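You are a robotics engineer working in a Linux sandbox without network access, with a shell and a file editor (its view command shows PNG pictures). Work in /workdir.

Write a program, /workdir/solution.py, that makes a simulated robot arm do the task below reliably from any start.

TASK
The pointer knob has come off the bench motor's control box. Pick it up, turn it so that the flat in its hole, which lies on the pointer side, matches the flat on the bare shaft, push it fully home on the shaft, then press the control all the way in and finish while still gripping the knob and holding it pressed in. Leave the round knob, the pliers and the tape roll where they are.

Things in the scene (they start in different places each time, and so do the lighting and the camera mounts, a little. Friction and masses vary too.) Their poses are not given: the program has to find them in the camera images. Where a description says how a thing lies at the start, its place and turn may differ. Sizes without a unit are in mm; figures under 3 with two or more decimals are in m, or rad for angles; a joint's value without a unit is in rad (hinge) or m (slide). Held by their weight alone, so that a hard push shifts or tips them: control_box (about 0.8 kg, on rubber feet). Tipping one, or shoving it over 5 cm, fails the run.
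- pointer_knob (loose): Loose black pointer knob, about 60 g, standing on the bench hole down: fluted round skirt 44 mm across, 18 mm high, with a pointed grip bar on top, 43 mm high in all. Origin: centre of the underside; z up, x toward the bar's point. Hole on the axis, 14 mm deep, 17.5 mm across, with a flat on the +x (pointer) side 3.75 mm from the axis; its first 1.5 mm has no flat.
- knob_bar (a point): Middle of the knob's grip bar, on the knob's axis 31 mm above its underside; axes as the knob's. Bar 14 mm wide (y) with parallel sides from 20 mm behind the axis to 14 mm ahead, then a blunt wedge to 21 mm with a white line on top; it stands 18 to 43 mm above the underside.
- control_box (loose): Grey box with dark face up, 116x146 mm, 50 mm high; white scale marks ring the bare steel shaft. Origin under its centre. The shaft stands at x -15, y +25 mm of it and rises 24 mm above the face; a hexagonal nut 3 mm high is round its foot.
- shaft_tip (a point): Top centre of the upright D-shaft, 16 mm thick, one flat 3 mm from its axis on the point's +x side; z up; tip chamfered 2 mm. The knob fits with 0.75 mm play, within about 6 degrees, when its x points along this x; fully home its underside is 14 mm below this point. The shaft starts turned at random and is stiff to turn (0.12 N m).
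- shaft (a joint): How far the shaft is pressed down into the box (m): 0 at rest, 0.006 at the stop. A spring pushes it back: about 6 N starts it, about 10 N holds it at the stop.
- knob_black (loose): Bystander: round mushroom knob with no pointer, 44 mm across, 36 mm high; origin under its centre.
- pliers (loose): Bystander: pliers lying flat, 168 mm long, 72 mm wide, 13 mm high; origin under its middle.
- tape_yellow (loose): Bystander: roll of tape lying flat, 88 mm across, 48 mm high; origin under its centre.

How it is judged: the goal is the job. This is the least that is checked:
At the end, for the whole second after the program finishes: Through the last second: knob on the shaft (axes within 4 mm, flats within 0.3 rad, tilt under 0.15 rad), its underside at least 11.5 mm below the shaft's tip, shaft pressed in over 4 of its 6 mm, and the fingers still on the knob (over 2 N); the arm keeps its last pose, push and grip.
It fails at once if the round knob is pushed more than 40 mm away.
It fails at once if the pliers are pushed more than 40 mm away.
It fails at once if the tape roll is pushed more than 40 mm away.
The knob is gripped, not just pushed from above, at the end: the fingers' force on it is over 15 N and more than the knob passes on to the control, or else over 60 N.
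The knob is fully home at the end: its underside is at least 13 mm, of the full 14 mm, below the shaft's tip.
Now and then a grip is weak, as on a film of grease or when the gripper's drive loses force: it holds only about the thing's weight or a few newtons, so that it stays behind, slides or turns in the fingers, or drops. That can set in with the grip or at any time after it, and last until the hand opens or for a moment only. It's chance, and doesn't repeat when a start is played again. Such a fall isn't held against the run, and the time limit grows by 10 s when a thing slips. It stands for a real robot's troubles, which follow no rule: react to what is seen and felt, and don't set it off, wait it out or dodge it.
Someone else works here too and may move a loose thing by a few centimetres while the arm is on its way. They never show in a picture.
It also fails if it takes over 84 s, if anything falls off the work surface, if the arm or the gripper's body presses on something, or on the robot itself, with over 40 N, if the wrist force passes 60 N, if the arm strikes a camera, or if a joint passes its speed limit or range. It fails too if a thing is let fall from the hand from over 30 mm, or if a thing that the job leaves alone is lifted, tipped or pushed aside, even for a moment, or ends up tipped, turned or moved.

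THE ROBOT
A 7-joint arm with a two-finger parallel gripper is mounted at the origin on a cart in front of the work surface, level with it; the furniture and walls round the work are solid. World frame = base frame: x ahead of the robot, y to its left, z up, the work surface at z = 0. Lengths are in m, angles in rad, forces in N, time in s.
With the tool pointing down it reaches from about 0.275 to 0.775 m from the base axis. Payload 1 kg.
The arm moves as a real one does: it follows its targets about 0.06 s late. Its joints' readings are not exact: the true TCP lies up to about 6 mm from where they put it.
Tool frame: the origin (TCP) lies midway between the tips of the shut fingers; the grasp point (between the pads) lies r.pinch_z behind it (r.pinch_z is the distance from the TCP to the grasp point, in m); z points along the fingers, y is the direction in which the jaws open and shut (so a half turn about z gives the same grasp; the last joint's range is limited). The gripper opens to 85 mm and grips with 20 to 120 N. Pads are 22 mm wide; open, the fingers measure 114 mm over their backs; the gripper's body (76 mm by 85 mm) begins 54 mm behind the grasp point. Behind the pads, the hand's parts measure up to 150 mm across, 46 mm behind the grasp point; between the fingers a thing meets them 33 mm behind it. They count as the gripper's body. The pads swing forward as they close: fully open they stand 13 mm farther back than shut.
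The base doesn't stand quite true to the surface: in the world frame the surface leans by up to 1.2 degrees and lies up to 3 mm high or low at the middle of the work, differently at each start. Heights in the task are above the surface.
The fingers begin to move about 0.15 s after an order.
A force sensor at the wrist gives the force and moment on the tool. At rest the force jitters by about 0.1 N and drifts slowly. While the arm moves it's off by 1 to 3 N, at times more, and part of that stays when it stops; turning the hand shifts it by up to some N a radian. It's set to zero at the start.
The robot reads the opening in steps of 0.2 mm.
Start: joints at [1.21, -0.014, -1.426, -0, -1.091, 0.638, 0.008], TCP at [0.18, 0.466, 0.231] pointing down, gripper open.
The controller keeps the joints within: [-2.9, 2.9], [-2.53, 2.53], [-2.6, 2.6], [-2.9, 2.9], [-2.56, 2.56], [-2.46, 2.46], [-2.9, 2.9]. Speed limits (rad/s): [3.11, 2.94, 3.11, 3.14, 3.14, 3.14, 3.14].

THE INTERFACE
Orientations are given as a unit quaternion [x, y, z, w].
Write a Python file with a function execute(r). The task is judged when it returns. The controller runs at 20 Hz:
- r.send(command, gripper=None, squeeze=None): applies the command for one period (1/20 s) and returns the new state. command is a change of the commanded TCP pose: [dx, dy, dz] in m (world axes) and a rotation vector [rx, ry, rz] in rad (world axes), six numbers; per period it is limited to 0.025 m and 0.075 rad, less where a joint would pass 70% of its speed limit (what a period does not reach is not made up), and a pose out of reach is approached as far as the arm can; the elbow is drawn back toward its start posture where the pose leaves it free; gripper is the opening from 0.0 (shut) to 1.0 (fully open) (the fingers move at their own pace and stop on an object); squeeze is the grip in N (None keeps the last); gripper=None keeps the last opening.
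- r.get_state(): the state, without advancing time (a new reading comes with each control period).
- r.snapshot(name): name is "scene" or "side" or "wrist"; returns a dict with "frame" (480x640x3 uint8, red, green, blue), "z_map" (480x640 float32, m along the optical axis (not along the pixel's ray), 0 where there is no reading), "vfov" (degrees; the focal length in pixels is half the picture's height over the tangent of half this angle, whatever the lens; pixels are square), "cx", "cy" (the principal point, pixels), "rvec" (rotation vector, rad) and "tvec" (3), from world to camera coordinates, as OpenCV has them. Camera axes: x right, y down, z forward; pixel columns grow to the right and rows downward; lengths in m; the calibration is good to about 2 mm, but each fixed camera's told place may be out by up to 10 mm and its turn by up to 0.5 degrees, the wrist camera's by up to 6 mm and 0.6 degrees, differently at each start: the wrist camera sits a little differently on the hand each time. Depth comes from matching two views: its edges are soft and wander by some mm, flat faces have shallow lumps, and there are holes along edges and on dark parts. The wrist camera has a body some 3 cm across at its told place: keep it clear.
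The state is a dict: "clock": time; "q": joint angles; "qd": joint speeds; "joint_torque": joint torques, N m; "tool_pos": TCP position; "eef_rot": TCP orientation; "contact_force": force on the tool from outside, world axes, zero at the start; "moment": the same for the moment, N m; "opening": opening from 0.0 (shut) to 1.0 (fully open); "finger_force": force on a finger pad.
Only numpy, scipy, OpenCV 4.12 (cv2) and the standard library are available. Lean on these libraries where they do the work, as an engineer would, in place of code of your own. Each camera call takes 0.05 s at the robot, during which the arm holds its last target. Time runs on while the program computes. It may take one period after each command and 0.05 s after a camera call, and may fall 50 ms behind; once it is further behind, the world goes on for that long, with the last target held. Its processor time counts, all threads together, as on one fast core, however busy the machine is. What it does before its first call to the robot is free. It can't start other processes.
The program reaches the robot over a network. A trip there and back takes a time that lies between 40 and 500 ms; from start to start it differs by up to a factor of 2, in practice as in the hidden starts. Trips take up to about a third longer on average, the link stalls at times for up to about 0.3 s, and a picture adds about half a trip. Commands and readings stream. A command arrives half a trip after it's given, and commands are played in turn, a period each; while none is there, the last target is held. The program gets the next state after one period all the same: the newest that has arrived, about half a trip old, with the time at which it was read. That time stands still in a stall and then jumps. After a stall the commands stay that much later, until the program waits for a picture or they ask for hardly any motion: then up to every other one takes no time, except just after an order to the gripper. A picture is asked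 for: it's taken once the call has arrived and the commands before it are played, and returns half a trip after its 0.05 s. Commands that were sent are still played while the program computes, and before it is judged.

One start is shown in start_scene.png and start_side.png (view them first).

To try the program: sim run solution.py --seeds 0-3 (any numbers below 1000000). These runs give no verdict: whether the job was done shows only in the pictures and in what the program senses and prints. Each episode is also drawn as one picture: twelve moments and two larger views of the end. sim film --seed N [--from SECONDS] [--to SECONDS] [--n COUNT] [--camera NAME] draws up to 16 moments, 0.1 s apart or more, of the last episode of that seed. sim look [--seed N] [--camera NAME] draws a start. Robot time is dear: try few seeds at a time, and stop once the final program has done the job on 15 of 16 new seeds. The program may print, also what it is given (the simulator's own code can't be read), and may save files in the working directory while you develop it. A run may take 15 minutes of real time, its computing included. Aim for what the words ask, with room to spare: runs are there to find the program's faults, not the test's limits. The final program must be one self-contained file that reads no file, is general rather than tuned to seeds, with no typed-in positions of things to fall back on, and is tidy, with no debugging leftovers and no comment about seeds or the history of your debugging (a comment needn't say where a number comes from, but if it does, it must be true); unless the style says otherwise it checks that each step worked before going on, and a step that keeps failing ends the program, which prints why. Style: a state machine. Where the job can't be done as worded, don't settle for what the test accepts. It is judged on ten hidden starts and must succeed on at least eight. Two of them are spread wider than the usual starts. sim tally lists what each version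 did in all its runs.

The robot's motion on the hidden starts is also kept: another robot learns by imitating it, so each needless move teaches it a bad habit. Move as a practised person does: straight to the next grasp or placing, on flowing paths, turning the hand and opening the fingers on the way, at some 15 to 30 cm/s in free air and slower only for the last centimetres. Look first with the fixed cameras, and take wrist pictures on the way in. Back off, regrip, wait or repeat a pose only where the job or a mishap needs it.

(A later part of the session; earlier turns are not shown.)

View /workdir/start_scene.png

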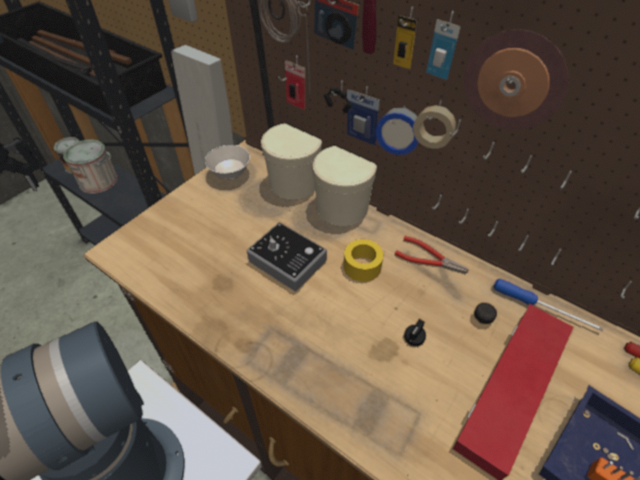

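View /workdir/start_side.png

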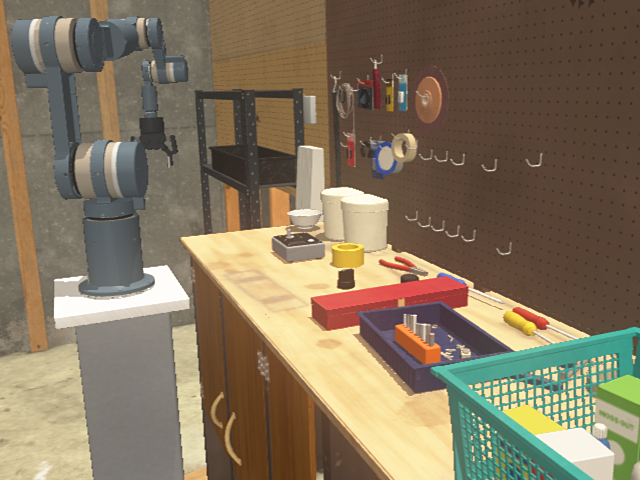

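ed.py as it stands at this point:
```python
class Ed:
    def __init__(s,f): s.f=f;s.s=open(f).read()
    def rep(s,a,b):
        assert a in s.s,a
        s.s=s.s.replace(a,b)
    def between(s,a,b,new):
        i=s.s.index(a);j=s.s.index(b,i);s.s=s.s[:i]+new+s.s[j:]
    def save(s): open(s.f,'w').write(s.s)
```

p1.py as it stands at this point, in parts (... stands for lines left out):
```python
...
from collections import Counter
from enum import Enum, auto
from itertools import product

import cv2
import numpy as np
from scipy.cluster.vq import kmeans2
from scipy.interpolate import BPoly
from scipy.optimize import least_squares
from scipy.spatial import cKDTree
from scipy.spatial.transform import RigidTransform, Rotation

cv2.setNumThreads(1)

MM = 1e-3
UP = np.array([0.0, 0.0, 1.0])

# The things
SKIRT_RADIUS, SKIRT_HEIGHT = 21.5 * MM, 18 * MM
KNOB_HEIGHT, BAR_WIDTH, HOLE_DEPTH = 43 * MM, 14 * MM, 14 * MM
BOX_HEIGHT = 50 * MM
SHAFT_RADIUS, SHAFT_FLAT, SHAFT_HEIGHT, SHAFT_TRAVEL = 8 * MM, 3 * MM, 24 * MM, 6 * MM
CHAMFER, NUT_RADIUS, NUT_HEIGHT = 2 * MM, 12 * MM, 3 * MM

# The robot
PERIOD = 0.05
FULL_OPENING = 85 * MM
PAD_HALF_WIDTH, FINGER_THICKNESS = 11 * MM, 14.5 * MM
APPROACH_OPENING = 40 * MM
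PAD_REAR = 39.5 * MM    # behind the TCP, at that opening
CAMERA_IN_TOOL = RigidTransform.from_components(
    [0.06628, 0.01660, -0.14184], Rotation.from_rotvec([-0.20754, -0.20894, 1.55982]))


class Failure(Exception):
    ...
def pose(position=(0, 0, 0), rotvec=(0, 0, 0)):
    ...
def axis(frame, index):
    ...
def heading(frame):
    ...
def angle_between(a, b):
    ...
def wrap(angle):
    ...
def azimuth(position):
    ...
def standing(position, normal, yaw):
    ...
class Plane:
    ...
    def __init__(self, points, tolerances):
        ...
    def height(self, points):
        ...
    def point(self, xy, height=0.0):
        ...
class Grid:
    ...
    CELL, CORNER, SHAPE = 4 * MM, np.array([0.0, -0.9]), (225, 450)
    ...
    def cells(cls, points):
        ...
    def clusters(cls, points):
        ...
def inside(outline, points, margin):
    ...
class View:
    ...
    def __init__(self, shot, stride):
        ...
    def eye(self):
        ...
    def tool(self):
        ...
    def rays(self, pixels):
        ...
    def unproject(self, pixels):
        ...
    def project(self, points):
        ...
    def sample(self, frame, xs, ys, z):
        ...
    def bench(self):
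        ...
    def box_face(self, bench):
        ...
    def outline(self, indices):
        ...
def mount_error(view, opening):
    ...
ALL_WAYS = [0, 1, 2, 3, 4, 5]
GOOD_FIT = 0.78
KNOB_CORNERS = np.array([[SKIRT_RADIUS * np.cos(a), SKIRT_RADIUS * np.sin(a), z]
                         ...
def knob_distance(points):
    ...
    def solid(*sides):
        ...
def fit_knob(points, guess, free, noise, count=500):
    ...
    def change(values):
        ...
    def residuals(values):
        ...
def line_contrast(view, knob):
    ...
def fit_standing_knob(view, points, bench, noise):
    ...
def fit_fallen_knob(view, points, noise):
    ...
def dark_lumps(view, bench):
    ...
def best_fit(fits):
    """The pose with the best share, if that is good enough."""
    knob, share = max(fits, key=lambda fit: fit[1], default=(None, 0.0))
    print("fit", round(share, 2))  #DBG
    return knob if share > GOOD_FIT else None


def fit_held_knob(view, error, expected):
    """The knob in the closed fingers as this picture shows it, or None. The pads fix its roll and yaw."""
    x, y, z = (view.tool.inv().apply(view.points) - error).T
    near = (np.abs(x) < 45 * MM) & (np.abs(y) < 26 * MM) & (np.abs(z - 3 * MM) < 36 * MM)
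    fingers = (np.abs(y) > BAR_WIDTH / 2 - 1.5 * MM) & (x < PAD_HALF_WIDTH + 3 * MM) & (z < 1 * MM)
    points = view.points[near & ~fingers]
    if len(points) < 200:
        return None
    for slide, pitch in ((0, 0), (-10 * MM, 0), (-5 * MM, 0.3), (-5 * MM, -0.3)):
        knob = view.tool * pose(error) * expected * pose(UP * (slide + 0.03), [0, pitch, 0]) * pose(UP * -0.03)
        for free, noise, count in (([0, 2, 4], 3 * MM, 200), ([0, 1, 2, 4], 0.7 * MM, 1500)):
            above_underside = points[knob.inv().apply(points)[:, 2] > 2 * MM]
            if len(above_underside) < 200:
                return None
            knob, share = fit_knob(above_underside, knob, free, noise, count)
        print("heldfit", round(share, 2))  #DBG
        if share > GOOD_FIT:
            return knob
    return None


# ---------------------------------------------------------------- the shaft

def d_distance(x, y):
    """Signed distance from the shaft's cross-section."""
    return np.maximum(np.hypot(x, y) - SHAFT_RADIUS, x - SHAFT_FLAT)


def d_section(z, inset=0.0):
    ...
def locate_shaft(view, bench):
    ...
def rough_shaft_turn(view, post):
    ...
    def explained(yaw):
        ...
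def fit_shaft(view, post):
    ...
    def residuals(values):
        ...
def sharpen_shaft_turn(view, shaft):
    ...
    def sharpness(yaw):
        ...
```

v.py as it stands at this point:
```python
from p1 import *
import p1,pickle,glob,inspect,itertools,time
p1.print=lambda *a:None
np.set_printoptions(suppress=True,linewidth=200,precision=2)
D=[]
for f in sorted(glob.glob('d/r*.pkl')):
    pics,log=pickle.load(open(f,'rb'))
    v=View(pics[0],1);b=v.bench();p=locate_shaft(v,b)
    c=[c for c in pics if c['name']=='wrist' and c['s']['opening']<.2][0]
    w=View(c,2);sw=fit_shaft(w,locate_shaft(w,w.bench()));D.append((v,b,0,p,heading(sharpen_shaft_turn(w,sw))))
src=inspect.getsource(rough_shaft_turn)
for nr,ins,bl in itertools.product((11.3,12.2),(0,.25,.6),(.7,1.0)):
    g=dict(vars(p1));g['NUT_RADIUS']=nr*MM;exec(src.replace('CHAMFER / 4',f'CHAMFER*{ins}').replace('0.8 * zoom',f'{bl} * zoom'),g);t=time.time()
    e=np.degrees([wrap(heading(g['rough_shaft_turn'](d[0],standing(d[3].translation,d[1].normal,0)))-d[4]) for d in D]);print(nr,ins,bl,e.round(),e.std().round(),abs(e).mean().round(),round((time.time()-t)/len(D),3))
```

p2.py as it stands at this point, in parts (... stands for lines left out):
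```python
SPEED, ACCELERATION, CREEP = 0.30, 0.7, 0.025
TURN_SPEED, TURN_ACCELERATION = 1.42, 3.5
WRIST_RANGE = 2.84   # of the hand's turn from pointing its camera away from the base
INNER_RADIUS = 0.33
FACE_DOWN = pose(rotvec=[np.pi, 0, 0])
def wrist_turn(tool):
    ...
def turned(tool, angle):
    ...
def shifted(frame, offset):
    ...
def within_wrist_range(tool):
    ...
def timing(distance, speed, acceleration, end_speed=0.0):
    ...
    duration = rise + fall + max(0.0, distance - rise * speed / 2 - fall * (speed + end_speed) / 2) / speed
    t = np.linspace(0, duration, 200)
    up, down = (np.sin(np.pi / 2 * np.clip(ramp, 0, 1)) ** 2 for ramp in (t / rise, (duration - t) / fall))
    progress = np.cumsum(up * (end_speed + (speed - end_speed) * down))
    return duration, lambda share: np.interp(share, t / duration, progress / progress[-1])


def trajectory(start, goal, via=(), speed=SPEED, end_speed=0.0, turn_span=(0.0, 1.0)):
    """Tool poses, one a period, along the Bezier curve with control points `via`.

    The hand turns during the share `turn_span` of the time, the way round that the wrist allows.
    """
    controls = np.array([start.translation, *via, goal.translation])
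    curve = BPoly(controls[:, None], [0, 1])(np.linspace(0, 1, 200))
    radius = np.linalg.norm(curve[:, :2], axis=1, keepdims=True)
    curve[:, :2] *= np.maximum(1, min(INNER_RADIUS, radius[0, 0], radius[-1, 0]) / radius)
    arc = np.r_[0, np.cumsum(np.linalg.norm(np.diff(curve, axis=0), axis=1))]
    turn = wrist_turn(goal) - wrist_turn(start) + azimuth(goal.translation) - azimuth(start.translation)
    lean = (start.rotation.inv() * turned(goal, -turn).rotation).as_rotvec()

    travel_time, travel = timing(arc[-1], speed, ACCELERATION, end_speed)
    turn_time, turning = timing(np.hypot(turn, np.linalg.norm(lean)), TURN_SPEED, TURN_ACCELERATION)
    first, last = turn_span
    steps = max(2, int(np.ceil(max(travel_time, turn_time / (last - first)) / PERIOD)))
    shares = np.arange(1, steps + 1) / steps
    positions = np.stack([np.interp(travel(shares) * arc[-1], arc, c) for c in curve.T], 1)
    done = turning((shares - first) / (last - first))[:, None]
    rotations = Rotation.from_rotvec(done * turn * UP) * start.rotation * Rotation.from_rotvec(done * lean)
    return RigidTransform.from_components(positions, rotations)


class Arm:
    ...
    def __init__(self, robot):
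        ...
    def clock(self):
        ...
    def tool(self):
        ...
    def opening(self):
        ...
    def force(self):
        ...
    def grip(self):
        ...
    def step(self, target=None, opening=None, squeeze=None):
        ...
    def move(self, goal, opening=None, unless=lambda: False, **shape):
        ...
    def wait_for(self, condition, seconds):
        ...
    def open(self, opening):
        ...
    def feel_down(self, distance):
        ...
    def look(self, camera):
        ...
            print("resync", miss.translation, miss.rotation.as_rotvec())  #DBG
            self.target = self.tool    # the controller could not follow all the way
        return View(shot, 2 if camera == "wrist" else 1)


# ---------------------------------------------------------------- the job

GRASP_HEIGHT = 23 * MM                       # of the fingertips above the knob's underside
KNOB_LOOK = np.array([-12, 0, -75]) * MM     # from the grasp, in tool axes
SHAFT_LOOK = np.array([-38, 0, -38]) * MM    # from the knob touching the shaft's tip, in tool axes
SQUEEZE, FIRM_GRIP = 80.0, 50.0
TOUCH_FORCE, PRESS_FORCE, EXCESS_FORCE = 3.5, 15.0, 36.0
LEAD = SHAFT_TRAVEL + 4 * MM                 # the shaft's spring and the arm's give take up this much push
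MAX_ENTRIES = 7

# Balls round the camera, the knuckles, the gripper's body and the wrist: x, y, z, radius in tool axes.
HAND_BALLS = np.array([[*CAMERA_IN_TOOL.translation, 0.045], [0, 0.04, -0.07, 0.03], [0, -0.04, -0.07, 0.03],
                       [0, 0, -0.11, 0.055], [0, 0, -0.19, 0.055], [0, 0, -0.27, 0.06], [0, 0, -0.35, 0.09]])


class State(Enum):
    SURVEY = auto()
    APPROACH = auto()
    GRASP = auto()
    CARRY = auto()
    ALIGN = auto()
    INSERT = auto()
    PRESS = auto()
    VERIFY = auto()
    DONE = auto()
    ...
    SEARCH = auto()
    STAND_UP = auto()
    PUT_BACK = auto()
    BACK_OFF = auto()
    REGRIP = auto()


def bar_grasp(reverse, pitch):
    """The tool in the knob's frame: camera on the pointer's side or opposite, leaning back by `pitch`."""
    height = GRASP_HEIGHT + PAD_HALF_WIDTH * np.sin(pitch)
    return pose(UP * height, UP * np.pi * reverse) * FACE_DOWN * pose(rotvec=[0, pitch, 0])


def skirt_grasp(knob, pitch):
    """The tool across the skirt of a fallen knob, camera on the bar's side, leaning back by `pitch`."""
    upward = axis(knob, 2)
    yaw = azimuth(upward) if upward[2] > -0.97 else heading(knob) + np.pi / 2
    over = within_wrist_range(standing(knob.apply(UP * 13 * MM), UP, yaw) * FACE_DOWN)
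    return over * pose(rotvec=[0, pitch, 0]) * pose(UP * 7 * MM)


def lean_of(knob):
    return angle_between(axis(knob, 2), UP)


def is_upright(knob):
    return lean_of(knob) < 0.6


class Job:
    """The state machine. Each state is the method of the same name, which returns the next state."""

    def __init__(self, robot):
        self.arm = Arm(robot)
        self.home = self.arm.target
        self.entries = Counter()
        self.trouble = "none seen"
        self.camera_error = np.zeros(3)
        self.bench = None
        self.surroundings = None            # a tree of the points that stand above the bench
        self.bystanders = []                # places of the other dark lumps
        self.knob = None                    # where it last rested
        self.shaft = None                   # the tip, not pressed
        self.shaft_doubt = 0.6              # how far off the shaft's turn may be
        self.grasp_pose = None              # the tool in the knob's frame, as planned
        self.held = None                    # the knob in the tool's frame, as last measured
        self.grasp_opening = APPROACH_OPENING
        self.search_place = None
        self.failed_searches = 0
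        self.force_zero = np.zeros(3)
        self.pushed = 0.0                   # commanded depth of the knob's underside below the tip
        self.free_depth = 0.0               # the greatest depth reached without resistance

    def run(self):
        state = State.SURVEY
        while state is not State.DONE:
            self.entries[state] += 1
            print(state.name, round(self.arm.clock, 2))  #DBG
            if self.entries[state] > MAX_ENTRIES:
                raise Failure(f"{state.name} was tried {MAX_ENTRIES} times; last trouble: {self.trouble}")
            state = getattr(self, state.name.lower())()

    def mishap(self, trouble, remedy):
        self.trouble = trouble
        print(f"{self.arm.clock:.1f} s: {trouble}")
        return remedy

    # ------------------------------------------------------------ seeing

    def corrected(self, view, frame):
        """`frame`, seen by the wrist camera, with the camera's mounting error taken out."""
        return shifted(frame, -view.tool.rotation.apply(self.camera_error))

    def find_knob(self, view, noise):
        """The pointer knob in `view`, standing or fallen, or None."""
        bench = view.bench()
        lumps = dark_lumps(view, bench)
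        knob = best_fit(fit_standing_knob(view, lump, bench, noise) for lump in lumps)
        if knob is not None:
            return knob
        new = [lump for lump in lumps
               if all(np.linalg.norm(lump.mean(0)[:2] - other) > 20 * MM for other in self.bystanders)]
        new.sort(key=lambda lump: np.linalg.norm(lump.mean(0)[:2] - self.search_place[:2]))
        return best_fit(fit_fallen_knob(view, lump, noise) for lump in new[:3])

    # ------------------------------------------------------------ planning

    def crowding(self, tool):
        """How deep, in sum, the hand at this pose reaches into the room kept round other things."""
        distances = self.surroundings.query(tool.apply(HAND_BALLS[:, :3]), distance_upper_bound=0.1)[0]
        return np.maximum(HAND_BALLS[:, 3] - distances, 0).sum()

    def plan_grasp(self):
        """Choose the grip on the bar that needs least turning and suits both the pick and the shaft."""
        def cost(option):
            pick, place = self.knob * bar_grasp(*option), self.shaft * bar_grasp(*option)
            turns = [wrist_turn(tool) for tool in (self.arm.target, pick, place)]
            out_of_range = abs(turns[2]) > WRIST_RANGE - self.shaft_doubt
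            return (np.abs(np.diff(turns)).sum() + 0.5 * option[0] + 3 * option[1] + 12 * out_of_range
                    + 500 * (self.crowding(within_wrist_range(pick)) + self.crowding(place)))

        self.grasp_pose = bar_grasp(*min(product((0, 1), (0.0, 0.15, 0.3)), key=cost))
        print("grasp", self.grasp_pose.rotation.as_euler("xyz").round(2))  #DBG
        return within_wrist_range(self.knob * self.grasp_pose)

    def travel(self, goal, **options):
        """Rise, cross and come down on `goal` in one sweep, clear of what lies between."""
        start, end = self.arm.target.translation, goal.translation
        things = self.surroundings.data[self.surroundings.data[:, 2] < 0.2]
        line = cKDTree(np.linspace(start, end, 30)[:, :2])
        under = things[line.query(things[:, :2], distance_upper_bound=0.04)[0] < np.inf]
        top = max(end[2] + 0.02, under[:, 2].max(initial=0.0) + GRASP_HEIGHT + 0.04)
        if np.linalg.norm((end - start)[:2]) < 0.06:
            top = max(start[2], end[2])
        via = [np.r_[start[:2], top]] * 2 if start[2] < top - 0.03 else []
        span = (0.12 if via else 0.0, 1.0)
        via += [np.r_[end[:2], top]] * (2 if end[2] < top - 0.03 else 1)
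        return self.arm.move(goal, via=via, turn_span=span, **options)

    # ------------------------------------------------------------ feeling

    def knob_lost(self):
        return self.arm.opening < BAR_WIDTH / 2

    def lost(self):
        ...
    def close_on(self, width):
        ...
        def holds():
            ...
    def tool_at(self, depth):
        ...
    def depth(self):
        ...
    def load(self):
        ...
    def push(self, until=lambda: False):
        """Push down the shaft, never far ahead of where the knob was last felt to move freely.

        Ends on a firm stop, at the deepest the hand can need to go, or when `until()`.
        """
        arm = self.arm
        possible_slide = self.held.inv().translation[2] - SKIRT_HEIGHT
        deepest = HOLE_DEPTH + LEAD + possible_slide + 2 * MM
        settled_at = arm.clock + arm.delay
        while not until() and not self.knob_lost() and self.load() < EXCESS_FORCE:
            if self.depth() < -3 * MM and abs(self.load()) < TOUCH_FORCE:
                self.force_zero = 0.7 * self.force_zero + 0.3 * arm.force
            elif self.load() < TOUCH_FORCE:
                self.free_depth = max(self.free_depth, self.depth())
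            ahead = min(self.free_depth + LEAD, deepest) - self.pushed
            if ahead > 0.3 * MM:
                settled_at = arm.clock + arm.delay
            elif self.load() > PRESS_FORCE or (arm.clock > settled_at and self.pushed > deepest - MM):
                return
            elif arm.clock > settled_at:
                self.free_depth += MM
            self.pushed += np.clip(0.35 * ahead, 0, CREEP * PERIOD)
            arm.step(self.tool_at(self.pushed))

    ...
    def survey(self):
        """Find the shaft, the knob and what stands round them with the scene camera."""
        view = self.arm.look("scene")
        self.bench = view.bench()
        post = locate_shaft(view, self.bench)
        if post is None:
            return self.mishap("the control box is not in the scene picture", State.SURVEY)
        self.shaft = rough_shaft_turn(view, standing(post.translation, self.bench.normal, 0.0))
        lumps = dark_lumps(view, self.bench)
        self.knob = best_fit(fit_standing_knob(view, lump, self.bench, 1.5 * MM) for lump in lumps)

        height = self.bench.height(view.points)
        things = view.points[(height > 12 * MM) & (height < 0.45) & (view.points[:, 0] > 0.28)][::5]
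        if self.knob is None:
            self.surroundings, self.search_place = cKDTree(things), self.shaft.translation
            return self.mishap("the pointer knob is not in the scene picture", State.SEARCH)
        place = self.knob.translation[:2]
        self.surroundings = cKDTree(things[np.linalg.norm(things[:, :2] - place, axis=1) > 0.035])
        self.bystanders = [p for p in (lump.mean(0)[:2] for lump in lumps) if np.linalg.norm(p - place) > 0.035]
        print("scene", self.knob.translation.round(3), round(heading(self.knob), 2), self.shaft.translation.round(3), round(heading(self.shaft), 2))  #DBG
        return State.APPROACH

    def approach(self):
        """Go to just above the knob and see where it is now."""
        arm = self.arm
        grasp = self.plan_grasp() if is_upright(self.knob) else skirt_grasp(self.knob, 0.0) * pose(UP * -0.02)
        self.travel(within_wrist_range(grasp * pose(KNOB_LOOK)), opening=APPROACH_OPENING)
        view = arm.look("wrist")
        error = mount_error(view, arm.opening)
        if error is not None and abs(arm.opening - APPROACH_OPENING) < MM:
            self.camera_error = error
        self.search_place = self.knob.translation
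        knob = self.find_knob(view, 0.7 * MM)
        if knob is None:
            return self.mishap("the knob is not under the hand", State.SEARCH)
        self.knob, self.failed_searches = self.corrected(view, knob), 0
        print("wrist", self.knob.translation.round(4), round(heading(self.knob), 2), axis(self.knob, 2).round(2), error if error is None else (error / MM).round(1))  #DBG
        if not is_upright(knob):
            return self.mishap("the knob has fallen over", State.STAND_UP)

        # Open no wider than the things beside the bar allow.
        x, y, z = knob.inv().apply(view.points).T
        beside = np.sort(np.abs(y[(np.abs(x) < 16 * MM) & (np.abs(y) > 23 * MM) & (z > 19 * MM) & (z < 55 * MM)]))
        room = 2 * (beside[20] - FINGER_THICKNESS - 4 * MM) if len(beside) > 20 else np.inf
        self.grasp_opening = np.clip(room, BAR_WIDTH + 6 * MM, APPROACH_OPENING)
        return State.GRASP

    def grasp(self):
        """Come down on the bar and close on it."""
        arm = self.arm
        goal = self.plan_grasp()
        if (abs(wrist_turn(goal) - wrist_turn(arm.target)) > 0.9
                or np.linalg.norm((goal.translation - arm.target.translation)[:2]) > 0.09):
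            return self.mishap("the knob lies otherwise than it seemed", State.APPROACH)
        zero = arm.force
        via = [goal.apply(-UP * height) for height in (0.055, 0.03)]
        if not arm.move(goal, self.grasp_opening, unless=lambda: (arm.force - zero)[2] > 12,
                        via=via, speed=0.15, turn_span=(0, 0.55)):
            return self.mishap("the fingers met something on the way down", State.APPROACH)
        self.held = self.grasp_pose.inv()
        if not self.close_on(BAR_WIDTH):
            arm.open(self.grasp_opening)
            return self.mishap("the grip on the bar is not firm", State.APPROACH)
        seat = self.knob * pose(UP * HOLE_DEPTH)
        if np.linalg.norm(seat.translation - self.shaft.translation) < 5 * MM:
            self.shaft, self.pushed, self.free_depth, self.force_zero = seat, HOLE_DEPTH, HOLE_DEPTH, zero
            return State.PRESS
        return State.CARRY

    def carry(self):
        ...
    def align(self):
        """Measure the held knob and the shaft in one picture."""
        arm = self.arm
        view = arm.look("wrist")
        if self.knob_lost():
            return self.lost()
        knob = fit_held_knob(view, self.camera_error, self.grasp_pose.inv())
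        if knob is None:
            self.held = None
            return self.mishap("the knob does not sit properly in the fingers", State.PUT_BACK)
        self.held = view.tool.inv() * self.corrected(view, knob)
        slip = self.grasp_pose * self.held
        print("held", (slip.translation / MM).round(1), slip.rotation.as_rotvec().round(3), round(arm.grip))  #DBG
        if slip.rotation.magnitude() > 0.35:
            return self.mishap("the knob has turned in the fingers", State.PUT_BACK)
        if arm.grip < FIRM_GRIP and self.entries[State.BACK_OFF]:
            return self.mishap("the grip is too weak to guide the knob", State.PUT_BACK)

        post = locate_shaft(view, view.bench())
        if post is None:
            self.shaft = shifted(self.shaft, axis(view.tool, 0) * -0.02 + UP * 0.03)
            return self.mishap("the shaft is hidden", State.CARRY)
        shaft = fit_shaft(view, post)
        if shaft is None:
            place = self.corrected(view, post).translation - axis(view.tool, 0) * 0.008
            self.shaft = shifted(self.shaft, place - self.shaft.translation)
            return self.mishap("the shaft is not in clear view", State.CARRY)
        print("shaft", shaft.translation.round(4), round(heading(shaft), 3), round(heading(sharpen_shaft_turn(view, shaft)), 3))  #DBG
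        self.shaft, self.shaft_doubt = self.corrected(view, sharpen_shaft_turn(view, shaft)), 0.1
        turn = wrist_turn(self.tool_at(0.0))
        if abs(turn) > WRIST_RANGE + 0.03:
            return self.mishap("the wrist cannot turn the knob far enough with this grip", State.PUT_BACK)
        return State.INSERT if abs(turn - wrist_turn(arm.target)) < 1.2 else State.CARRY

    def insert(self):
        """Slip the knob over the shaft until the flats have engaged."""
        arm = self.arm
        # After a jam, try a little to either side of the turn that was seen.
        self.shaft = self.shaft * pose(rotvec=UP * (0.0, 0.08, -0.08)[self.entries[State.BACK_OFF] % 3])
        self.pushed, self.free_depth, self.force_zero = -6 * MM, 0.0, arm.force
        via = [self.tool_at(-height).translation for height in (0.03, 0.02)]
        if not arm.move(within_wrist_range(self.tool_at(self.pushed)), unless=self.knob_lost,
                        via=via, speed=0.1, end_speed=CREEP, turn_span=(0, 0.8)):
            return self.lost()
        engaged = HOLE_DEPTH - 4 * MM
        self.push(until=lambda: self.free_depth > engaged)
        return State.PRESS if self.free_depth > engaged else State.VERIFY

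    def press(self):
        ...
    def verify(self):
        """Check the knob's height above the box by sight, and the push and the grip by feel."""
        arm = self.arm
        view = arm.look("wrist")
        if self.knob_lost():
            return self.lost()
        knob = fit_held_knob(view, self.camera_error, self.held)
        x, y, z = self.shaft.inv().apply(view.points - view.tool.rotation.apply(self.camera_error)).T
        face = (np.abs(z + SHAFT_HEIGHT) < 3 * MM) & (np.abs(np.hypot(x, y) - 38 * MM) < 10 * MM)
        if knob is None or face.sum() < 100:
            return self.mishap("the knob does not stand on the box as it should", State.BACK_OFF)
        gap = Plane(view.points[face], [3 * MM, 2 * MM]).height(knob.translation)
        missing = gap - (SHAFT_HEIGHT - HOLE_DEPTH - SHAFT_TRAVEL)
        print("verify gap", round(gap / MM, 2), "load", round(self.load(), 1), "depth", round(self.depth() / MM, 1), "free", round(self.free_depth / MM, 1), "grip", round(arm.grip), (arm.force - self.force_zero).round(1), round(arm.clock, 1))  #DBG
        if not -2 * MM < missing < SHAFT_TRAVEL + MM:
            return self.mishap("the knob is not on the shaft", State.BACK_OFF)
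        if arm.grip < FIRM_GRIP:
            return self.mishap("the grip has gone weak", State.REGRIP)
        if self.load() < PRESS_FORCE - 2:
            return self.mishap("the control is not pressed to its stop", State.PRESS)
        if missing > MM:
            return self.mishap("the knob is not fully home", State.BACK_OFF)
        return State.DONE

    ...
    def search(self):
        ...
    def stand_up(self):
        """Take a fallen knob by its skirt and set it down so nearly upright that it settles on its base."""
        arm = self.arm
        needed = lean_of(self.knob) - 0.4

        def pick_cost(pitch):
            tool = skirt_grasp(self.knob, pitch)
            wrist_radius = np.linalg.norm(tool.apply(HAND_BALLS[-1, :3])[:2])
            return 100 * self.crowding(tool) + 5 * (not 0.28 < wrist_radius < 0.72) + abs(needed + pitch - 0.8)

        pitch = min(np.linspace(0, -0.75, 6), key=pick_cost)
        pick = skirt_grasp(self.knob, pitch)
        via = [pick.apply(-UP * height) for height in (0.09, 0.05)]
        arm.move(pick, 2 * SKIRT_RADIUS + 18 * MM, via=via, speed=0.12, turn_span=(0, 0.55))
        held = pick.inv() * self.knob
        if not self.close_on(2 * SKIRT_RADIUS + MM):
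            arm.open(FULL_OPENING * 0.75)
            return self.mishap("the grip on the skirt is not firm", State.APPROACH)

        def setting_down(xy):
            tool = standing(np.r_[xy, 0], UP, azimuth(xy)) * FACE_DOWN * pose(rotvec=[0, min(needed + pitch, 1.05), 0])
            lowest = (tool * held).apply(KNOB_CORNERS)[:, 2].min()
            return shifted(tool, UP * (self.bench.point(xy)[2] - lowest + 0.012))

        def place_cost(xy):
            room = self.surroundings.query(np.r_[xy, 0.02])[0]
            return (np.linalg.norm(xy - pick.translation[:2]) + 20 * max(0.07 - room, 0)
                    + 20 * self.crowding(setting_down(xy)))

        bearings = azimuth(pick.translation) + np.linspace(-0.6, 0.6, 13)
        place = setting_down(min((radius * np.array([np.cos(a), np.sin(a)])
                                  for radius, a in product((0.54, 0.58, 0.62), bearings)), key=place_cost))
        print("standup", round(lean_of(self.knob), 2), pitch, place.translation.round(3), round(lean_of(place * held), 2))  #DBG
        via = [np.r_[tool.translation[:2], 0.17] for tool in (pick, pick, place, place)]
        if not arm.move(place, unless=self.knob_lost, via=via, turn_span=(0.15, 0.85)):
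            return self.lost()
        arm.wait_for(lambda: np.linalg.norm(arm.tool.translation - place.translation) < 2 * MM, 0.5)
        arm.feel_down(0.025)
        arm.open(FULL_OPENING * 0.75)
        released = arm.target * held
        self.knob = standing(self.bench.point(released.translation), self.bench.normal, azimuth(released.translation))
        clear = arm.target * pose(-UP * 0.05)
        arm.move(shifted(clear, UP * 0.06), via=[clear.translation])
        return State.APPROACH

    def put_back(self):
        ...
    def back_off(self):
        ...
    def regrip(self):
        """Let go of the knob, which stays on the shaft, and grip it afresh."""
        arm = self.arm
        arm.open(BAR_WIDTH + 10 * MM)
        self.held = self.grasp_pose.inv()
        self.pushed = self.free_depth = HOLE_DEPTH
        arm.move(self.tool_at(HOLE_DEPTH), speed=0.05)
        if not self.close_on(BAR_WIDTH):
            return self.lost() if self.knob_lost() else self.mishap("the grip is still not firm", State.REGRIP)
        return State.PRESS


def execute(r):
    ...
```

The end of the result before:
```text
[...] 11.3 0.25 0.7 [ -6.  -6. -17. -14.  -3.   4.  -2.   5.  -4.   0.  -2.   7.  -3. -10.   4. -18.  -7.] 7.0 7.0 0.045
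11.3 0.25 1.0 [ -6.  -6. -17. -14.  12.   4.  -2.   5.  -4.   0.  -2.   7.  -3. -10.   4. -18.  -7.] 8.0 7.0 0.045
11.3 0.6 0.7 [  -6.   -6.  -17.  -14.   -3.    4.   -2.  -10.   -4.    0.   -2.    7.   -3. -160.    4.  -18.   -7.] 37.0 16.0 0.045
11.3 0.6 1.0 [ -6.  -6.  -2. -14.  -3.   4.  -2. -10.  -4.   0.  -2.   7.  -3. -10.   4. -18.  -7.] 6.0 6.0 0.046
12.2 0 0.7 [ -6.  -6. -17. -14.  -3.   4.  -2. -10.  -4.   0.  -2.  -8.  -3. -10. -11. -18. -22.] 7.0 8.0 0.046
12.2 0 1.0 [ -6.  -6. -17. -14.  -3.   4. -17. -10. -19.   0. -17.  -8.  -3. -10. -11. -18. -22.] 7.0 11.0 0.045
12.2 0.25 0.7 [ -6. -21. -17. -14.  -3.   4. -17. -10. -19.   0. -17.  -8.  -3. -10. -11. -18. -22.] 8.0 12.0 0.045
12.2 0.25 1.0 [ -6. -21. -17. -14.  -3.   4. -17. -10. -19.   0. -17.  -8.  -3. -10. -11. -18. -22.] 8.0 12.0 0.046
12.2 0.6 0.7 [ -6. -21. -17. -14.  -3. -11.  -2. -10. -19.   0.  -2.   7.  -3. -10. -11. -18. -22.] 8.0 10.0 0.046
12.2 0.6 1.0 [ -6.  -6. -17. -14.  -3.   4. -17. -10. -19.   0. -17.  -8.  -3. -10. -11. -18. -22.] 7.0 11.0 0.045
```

```bash
cd /workdir; python3 - <<'E'
from ed import Ed
e=Ed('p1.py')
e.rep("2 * MM, 12 * MM, 3 * MM","2 * MM, 11.3 * MM, 3 * MM");e.rep("0.8 * zoom","0.9 * zoom")
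e.rep("PAD_HALF_WIDTH, FINGER_THICKNESS = 11 * MM, 14.5 * MM","PAD_HALF_WIDTH = 11 * MM")
e.rep("from enum","from dataclasses import dataclass\nfrom enum")
e.between("def fit_held_knob","# ---------------------------------------------------------------- the shaft",'''def turned_to_line(view, knob):
    """`knob` turned to run along the white line in the colour picture."""
    along, across = np.linspace(4, 17, 27) * MM, np.linspace(-3.5, 3.5, 36) * MM
    top = view.sample(knob, along, across, KNOB_HEIGHT)
    line = np.maximum(top - (top.max(1) + top.min(1))[:, None] / 2, 1e-6)
    slope = theilslopes(line @ across / line.sum(1), along).slope
    return knob * pose(rotvec=UP * np.clip(slope, -0.1, 0.1))


def fit_held_knob(view, error, opening, expected):
    """The knob in the closed fingers as this picture shows it, or None. `expected` is in the tool's frame."""
    tool = view.tool * pose(error)
    x, y, z = tool.inv().apply(view.points).T
    top = expected.apply(UP * KNOB_HEIGHT)[2]
    near = (np.abs(x) < 45 * MM) & (np.abs(y) < 26 * MM) & (z > top - 9 * MM) & (z < top + 60 * MM)
    fingers = (np.abs(y) > opening / 2 - MM) & (x < PAD_HALF_WIDTH + 3 * MM) & (z < MM)
    points = view.points[near & ~fingers]
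    on_bar = opening < BAR_WIDTH + MM    # the bar's flat sides fix the roll and the turn
    for slide, pitch in ((0, 0), (10 * MM, 0), (5 * MM, 0.3), (5 * MM, -0.3)):
        knob = tool * pose(UP * slide, [0, pitch, 0]) * expected
        for noise, count in ((3 * MM, 200), (0.7 * MM, 1500)):
            above_underside = points[knob.inv().apply(points)[:, 2] > 2 * MM]
            if len(above_underside) < 200:
                return None
            knob, share = fit_knob(above_underside, knob, [0, 1, 2, 4] if on_bar else ALL_WAYS, noise, count)
        print("heldfit", round(share, 2), round(heading(turned_to_line(view, knob)) - heading(knob), 3))  #DBG
        if share > GOOD_FIT:
            return knob if on_bar else turned_to_line(view, knob)
    return None


''')
e.rep("from scipy.spatial.transform import RigidTransform, Rotation\n","from scipy.spatial.transform import RigidTransform, Rotation\nfrom scipy.stats import theilslopes\n")
e.save()

e=Ed('p2.py')
e.rep("end_speed=0.0, turn_span=(0.0, 1.0)):","end_speed=0.0, turn_above=(-1.0, -1.0)):")
e.rep("    The hand turns during the share `turn_span` of the time, the way round that the wrist allows.","    The hand turns the way round that the wrist allows, from when it has risen to the first\n    height of `turn_above` until it sinks below the second.")
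e.rep("    first, last = turn_span\n","""    shares = np.linspace(0, 1, 101)
    heights = np.interp(travel(shares) * arc[-1], arc, curve[:, 2])
    first, last = (shares[heights >= min(level, heights.max())][end] for level, end in zip(turn_above, (0, -1)))
    first, last = min(first, 0.4), max(last, min(first, 0.4) + 0.25)
""")
e.rep("GRASP_HEIGHT = 23 * MM                       # of the fingertips above the knob's underside\n","")
e.between("# Balls round","class State",'''# The hand's outline, in mm, as columns that run back from a front face, so that they also cover the way in:
# middle x and y, half width in x and y, growth of the latter with the opening, front z, room to keep.
HAND_OUTLINE = np.array([[0, 0, 13, 15, 0.5, 0, 5],          # fingers
                         [0, 0, 15, 30, 0.5, -38, 10],       # links
                         [0, 0, 20, 61, 0.18, -52, 16],      # knuckles
                         [0, 0, 40, 43, 0, -72, 16],         # body
                         [66, 17, 20, 20, 0, -122, 16],      # camera
                         [0, 0, 60, 60, 0, -290, 16]])       # wrist
WRIST_IN_TOOL = np.array([0, 0, -0.35])


''')
e.between("def bar_grasp","def lean_of",'''@dataclass
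class Grip:
    """A way to take the standing knob: by the bar or, where that leaves the hand no room, by the skirt."""
    on_skirt: bool
    turn: float        # from the pointer to the camera's side
    pitch: float       # the hand leans away from the camera's side
    opening: float     # on the way in

    @property
    def width(self):
        return 2 * SKIRT_RADIUS + MM if self.on_skirt else BAR_WIDTH

    @property
    def pose(self):
        """The tool in the knob's frame."""
        height = (0.0 if self.on_skirt else SKIRT_HEIGHT) + 5 * MM + PAD_HALF_WIDTH * abs(np.sin(self.pitch))
        return pose(UP * height, UP * self.turn) * FACE_DOWN * pose(rotvec=[0, self.pitch, 0])

    @property
    def drawback(self):
        """Weighed against radians of turning. From the pointer's side the camera sees the shaft's flat best."""
        return 7 * self.on_skirt + abs(self.turn) / 6 + 3 * abs(self.pitch) + 30 * (self.width + 26 * MM - self.opening)


PITCHES = (0.0, 0.15, 0.3, -0.2)
GRIPS = ([Grip(False, *rest) for rest in product((0.0, np.pi), PITCHES, (APPROACH_OPENING, 24 * MM))]
         + [Grip(True, *rest) for rest in product(np.linspace(-np.pi, np.pi, 13)[1:], PITCHES, (62 * MM, 53 * MM))])


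def fallen_grasp(knob, pitch):
    """The tool across the skirt of a fallen knob, with the camera on the bar's side."""
    upward = axis(knob, 2)
    yaw = azimuth(upward) if upward[2] > -0.97 else heading(knob) + np.pi / 2
    over = within_wrist_range(standing(knob.apply(UP * 13 * MM), UP, yaw) * FACE_DOWN)
    return over * pose(rotvec=[0, pitch, 0]) * pose(UP * 7 * MM)


''')
e.rep("skirt_grasp(","fallen_grasp(")
e.rep("        self.surroundings = None            # a tree of the points that stand above the bench\n","        self.surroundings = None            # points on the other things, from the scene camera\n        self.close_by = np.empty((0, 3))    # and from the wrist camera\n")
e.rep("        self.grasp_pose = None              # the tool in the knob's frame, as planned\n","        self.grip = None\n")
e.rep("        self.grasp_opening = APPROACH_OPENING\n","")
e.between("    def crowding","    # ------------------------------------------------------------ feeling",'''    def things_near(self, position, distance):
        things = np.r_[self.surroundings, self.close_by]
        return things[np.linalg.norm(things[:, :2] - position[:2], axis=1) < distance]

    def crowding(self, tool, opening, things):
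        """How many mm, in sum, `things` reach into the room kept round the hand. Stray points are ignored."""
        if len(things) < 4:
            return 0.0
        x, y, z = tool.inv().apply(things).T / MM
        mid_x, mid_y, half_x, half_y, growth, front, room = HAND_OUTLINE.T[..., None]
        gap = np.maximum(np.maximum(np.abs(x - mid_x) - half_x, z - front),
                         np.abs(y - mid_y) - half_y - growth * opening / MM)
        depth = np.maximum(-np.partition(gap - room, 3, axis=1)[:, 3], 0)
        return np.sum(depth + 4 * np.maximum(depth - room[:, 0], 0))

    def plan_grasp(self):
        """Choose the grip that needs least turning and has room at the pick and the shaft. Returns the pick."""
        at_pick, at_shaft = (self.things_near(frame.translation, 0.2) for frame in (self.knob, self.shaft))
        at_shaft = at_shaft[at_shaft[:, 2] > self.shaft.translation[2] + 0.02]
        home = self.shaft * pose(-UP * (HOLE_DEPTH + SHAFT_TRAVEL))
        best_cost = np.inf
        for grip in sorted(GRIPS, key=lambda grip: grip.drawback):
            if grip.drawback > best_cost:
                break
            pick, place = self.knob * grip.pose, home * grip.pose
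            turns = [wrist_turn(tool) for tool in (self.arm.target, pick, place)]
            cost = grip.drawback + np.abs(np.diff(turns)).sum()
            cost += 20 * (abs(turns[2]) > WRIST_RANGE - self.shaft_doubt or grip.on_skirt and abs(turns[1]) > WRIST_RANGE)
            if cost < best_cost:
                cost += (self.crowding(within_wrist_range(pick), grip.opening, at_pick)
                         + self.crowding(place, grip.width, at_shaft))
            if cost < best_cost:
                self.grip, best_cost = grip, cost
        print(self.grip, round(best_cost, 1))  #DBG
        return within_wrist_range(self.knob * self.grip.pose)

    def travel(self, goal, **options):
        """Rise, cross and come down on `goal` in one sweep, turning the hand only where it is clear."""
        start, end = self.arm.target.translation, goal.translation
        things = self.surroundings[self.surroundings[:, 2] < 0.2]
        line = np.linspace(start, end, 30)[:, :2]
        distances = cdist(line, things[:, :2])
        # The height at each point of the line at which the knob, and the knuckles in any turn, pass over all.
        safe = np.maximum(np.where(distances < 0.04, things[:, 2] + 0.04, 0.0),
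                          np.where(distances < 0.11, things[:, 2] - 0.025, 0.0)).max(1)
        top = max(end[2], safe.max()) + 0.02
        if np.linalg.norm((end - start)[:2]) < 0.06 and abs(wrist_turn(goal) - wrist_turn(self.arm.target)) < 0.5:
            top = max(start[2], end[2])
        via = [np.r_[start[:2], top]] * (2 if start[2] < top - 0.03 else 0)
        via += [np.r_[end[:2], top]] * (2 if end[2] < top - 0.03 else 1)
        return self.arm.move(goal, via=via, turn_above=(max(safe[0], 0.04), safe[-1]), **options)

''')
e.rep("""        possible_slide = self.held.inv().translation[2] - SKIRT_HEIGHT
        deepest = HOLE_DEPTH + LEAD + possible_slide + 2 * MM
""","""        slid_down = max(self.held.inv().translation[2] - self.grip.pose.translation[2], 0.0)
        deepest = HOLE_DEPTH + LEAD + slid_down + 7 * MM
""")
e.rep("self.free_depth += MM","self.free_depth += 1.5 * MM")
e.rep("self.surroundings, self.search_place = cKDTree(things), ","self.surroundings, self.search_place = things, ")
e.rep("cKDTree(things[np.linalg.norm(things[:, :2] - place, axis=1) > 0.035])","things[(np.linalg.norm(things[:, :2] - place, axis=1) > 0.035) | (things[:, 2] > 0.07)]")
e.rep("(height > 12 * MM) & (height < 0.45) & (view.points[:, 0] > 0.28)][::5]","(height > 8 * MM) & (height < 0.45) & (view.points[:, 0] > 0.28)][::4]")
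e.between("        if not is_upright(knob):\n            return self.mishap(\"the knob has fallen","    def grasp(self)",'''        height = view.bench().height(view.points)
        low_things = view.points[(height > 6 * MM) & (height < 0.06)][::3]
        others = np.linalg.norm(low_things - knob.apply(UP * 0.015), axis=1) > 0.042
        self.close_by = low_things[others] - view.tool.rotation.apply(self.camera_error)
        return State.GRASP if is_upright(knob) else self.mishap("the knob has fallen over", State.STAND_UP)

''')
e.rep('"""Come down on the bar and close on it."""','"""Come down on the knob and close on it."""')
e.rep("if not arm.move(goal, self.grasp_opening, unless=lambda: (arm.force - zero)[2] > 12,\n                        via=via, speed=0.15, turn_span=(0, 0.55)):",
 "if not arm.move(goal, self.grip.opening, unless=lambda: np.linalg.norm(arm.force - zero) > 12,\n                        via=via, speed=0.15, turn_above=(-1.0, self.knob.translation[2] + KNOB_HEIGHT + 5 * MM)):")
e.rep("self.close_on(BAR_WIDTH)","self.close_on(self.grip.width)")
e.rep("self.grasp_opening","self.grip.opening");e.rep("self.grasp_pose","self.grip.pose")
e.rep("the grip on the bar is not firm","the grip is not firm")
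e.rep("fit_held_knob(view, self.camera_error, ","fit_held_knob(view, self.camera_error, arm.opening, ")
e.rep("if slip.rotation.magnitude() > 0.35:","if lean_of(slip) > 0.35:")
e.rep("end_speed=CREEP, turn_span=(0, 0.8))","end_speed=CREEP, turn_above=(-1.0, self.tool_at(-10 * MM).translation[2]))")
e.rep("""        arm.open(BAR_WIDTH + 10 * MM)
        self.held = self.grip.pose.inv()
        self.pushed = self.free_depth = HOLE_DEPTH
        arm.move(self.tool_at(HOLE_DEPTH), speed=0.05)
""","""        opening = self.grip.width + 10 * MM
        self.pushed = self.free_depth = HOLE_DEPTH
        self.held = pose(self.grip.pose.inv().translation - self.held.translation) * self.held
        arm.move(self.tool_at(HOLE_DEPTH), opening, speed=0.05)
        arm.wait_for(lambda: arm.opening > opening - 2 * MM and self.depth() < HOLE_DEPTH + 1.5 * MM, 0.8)
""")
e.rep("tool.apply(HAND_BALLS[-1, :3])","tool.apply(WRIST_IN_TOOL)")
e.rep("        needed = lean_of(self.knob) - 0.4\n","        needed, opening = lean_of(self.knob) - 0.4, 62 * MM\n        things = self.things_near(self.knob.translation, 0.7)\n")
e.rep("100 * self.crowding(tool) +","0.1 * self.crowding(tool, opening, things) +")
e.rep("2 * SKIRT_RADIUS + 18 * MM, via=via, speed=0.12, turn_span=(0, 0.55))","opening, via=via, speed=0.12, turn_above=(-1.0, pick.translation[2] + 0.045))")
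e.rep("arm.open(FULL_OPENING * 0.75)","arm.open(opening)")
e.rep("self.surroundings.query(np.r_[xy, 0.02])[0]","np.linalg.norm(things[:, :2] - xy, axis=1).min()")
e.rep("20 * self.crowding(setting_down(xy)))","0.02 * self.crowding(setting_down(xy), opening, things))")
e.rep("via=via, turn_span=(0.15, 0.85))","via=via, turn_above=(0.1, 0.1))")
e.save()
e=Ed('p1.py');e.rep("from scipy.spatial import cKDTree","from scipy.spatial.distance import cdist");e.save()
E
cat p1.py p2.py rec.py > dev.py; sim run dev.py --seeds 10,17,18,19 | grep -v drawn
```

```text
seed 10: ran (12.88 s, 0.46 s of it while the program computed)
  peaks (forces smoothed over 0.04 s; joint_speed as a share of its limit): {'wrist_N': 28.19, 'joint_speed': 0.57}
  printed:
    SURVEY 0.0
    fit 0.85
    scene [0.618 0.221 0.014] 2.07 [ 0.54  -0.137  0.084] 0.52
    APPROACH 0.38
    Grip(on_skirt=True, turn=np.float64(1.0471975511965974), pitch=-0.2, opening=0.062) 11.7
    fit 0.95
    wrist [0.6203 0.214  0.0071] 1.91 [ 0.01 -0.    1.  ] [-3.9 -2.2  4. ]
    GRASP 3.51
    Grip(on_skirt=True, turn=np.float64(1.0471975511965974), pitch=-0.2, opening=0.062) 10.7
    CARRY 5.34
    ALIGN 7.57
    heldfit 0.98 0.009
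    held [-0.3 -0.6 -0.3] [-0.     0.014  0.004] 80
    shaft [ 0.5396 -0.1457  0.0761] 0.376 0.446
    INSERT 8.17
    PRESS 10.28
    VERIFY 10.88
    heldfit 0.97 0.006
    verify gap 3.6 load 19.7 depth 20.4 free 13.5 grip 82 [-3.   2.5 19.8] 11.4
    The knob is home, gripped and held pressed in.
    d/r22079129.pkl
seed 17: ran (13.33 s, 0.24 s of it while the program computed)
  peaks (forces smoothed over 0.04 s; joint_speed as a share of its limit): {'wrist_N': 21.07, 'joint_speed': 0.28}
  printed:
    SURVEY 0.0
    fit 0.96
    scene [ 0.459 -0.245 -0.002] -0.88 [0.532 0.098 0.078] -0.79
    APPROACH 0.38
    Grip(on_skirt=False, turn=0.0, pitch=0.0, opening=0.04) 1.0
    fit 0.95
    wrist [ 0.4535 -0.2551  0.0008] -0.88 [-0.   -0.01  1.  ] [ 3.1  0.5 -2.2]
    GRASP 4.23
    Grip(on_skirt=False, turn=0.0, pitch=0.0, opening=0.04) 0.6
    CARRY 5.73
    ALIGN 7.77
    heldfit 0.96 -0.001
    held [ 1.7 -0.   1.4] [-0.     0.005 -0.   ] 80
    shaft [0.533  0.0834 0.0831] -0.604 -0.59
    INSERT 8.47
    PRESS 10.66
    VERIFY 11.28
    heldfit 0.96 -0.002
    verify gap 3.81 load 21.5 depth 20.2 free 13.2 grip 83 [-4.5  1.2 21.4] 11.9
    The knob is home, gripped and held pressed in.
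    d/r22077934.pkl
seed 18: ran (12.87 s, 0.23 s of it while the program computed)
  peaks (forces smoothed over 0.04 s; joint_speed as a share of its limit): {'wrist_N': 19.59, 'joint_speed': 0.25}; upsets: ['pointer_knob was moved 35 mm at 2.3 s']
  printed:
    SURVEY 0.0
    fit 0.92
    scene [0.467 0.195 0.001] 0.74 [ 0.544 -0.164  0.074] -0.79
    APPROACH 0.48
    Grip(on_skirt=False, turn=0.0, pitch=0.0, opening=0.04) 1.2
    fit 0.94
    wrist [0.494  0.2091 0.0059] 0.79 [-0.02 -0.01  1.  ] [-3.6  2.3 -3. ]
    GRASP 3.46
    Grip(on_skirt=False, turn=0.0, pitch=0.0, opening=0.04) 0.9
    CARRY 5.12
    ALIGN 7.03
    heldfit 0.97 -0.007
    held [ 0.9 -0.4 -0.1] [0.    0.004 0.   ] 80
    shaft [ 0.537  -0.1638  0.0829] -0.722 -0.652
    INSERT 7.77
    PRESS 9.97
    VERIFY 10.67
    heldfit 0.97 -0.006
    verify gap 3.68 load 18.9 depth 20.4 free 13.2 grip 83 [-4.1  0.9 18.8] 11.3
    The knob is home, gripped and held pressed in.
    d/r22077081.pkl
seed 19: ran (12.02 s, 0.23 s of it while the program computed)
  peaks (forces smoothed over 0.04 s; joint_speed as a share of its limit): {'wrist_N': 26.11, 'joint_speed': 0.27}
  printed:
    SURVEY 0.0
    fit 0.96
    scene [ 0.398  0.263 -0.004] -0.12 [ 0.466 -0.112  0.067] -0.0
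    APPROACH 0.45
    Grip(on_skirt=False, turn=0.0, pitch=0.0, opening=0.04) 1.6
    fit 0.95
    wrist [0.4103 0.2555 0.0055] -0.18 [-0.02 -0.01  1.  ] [-1.5 -1.3  0.9]
    GRASP 2.8
    Grip(on_skirt=False, turn=0.0, pitch=0.0, opening=0.04) 1.0
    CARRY 4.3
    ALIGN 6.29
    heldfit 0.96 -0.003
    held [ 0.8 -0.   0.3] [-0.     0.005 -0.   ] 80
    shaft [ 0.4773 -0.1191  0.0761] 0.109 0.109
    INSERT 6.95
    PRESS 9.27
    VERIFY 9.87
    heldfit 0.95 -0.004
    verify gap 3.5 load 26.3 depth 21.0 free 14.4 grip 83 [-5.6  1.3 26.2] 10.5
    The knob is home, gripped and held pressed in.
    d/r22078000.pkl
4 run
```

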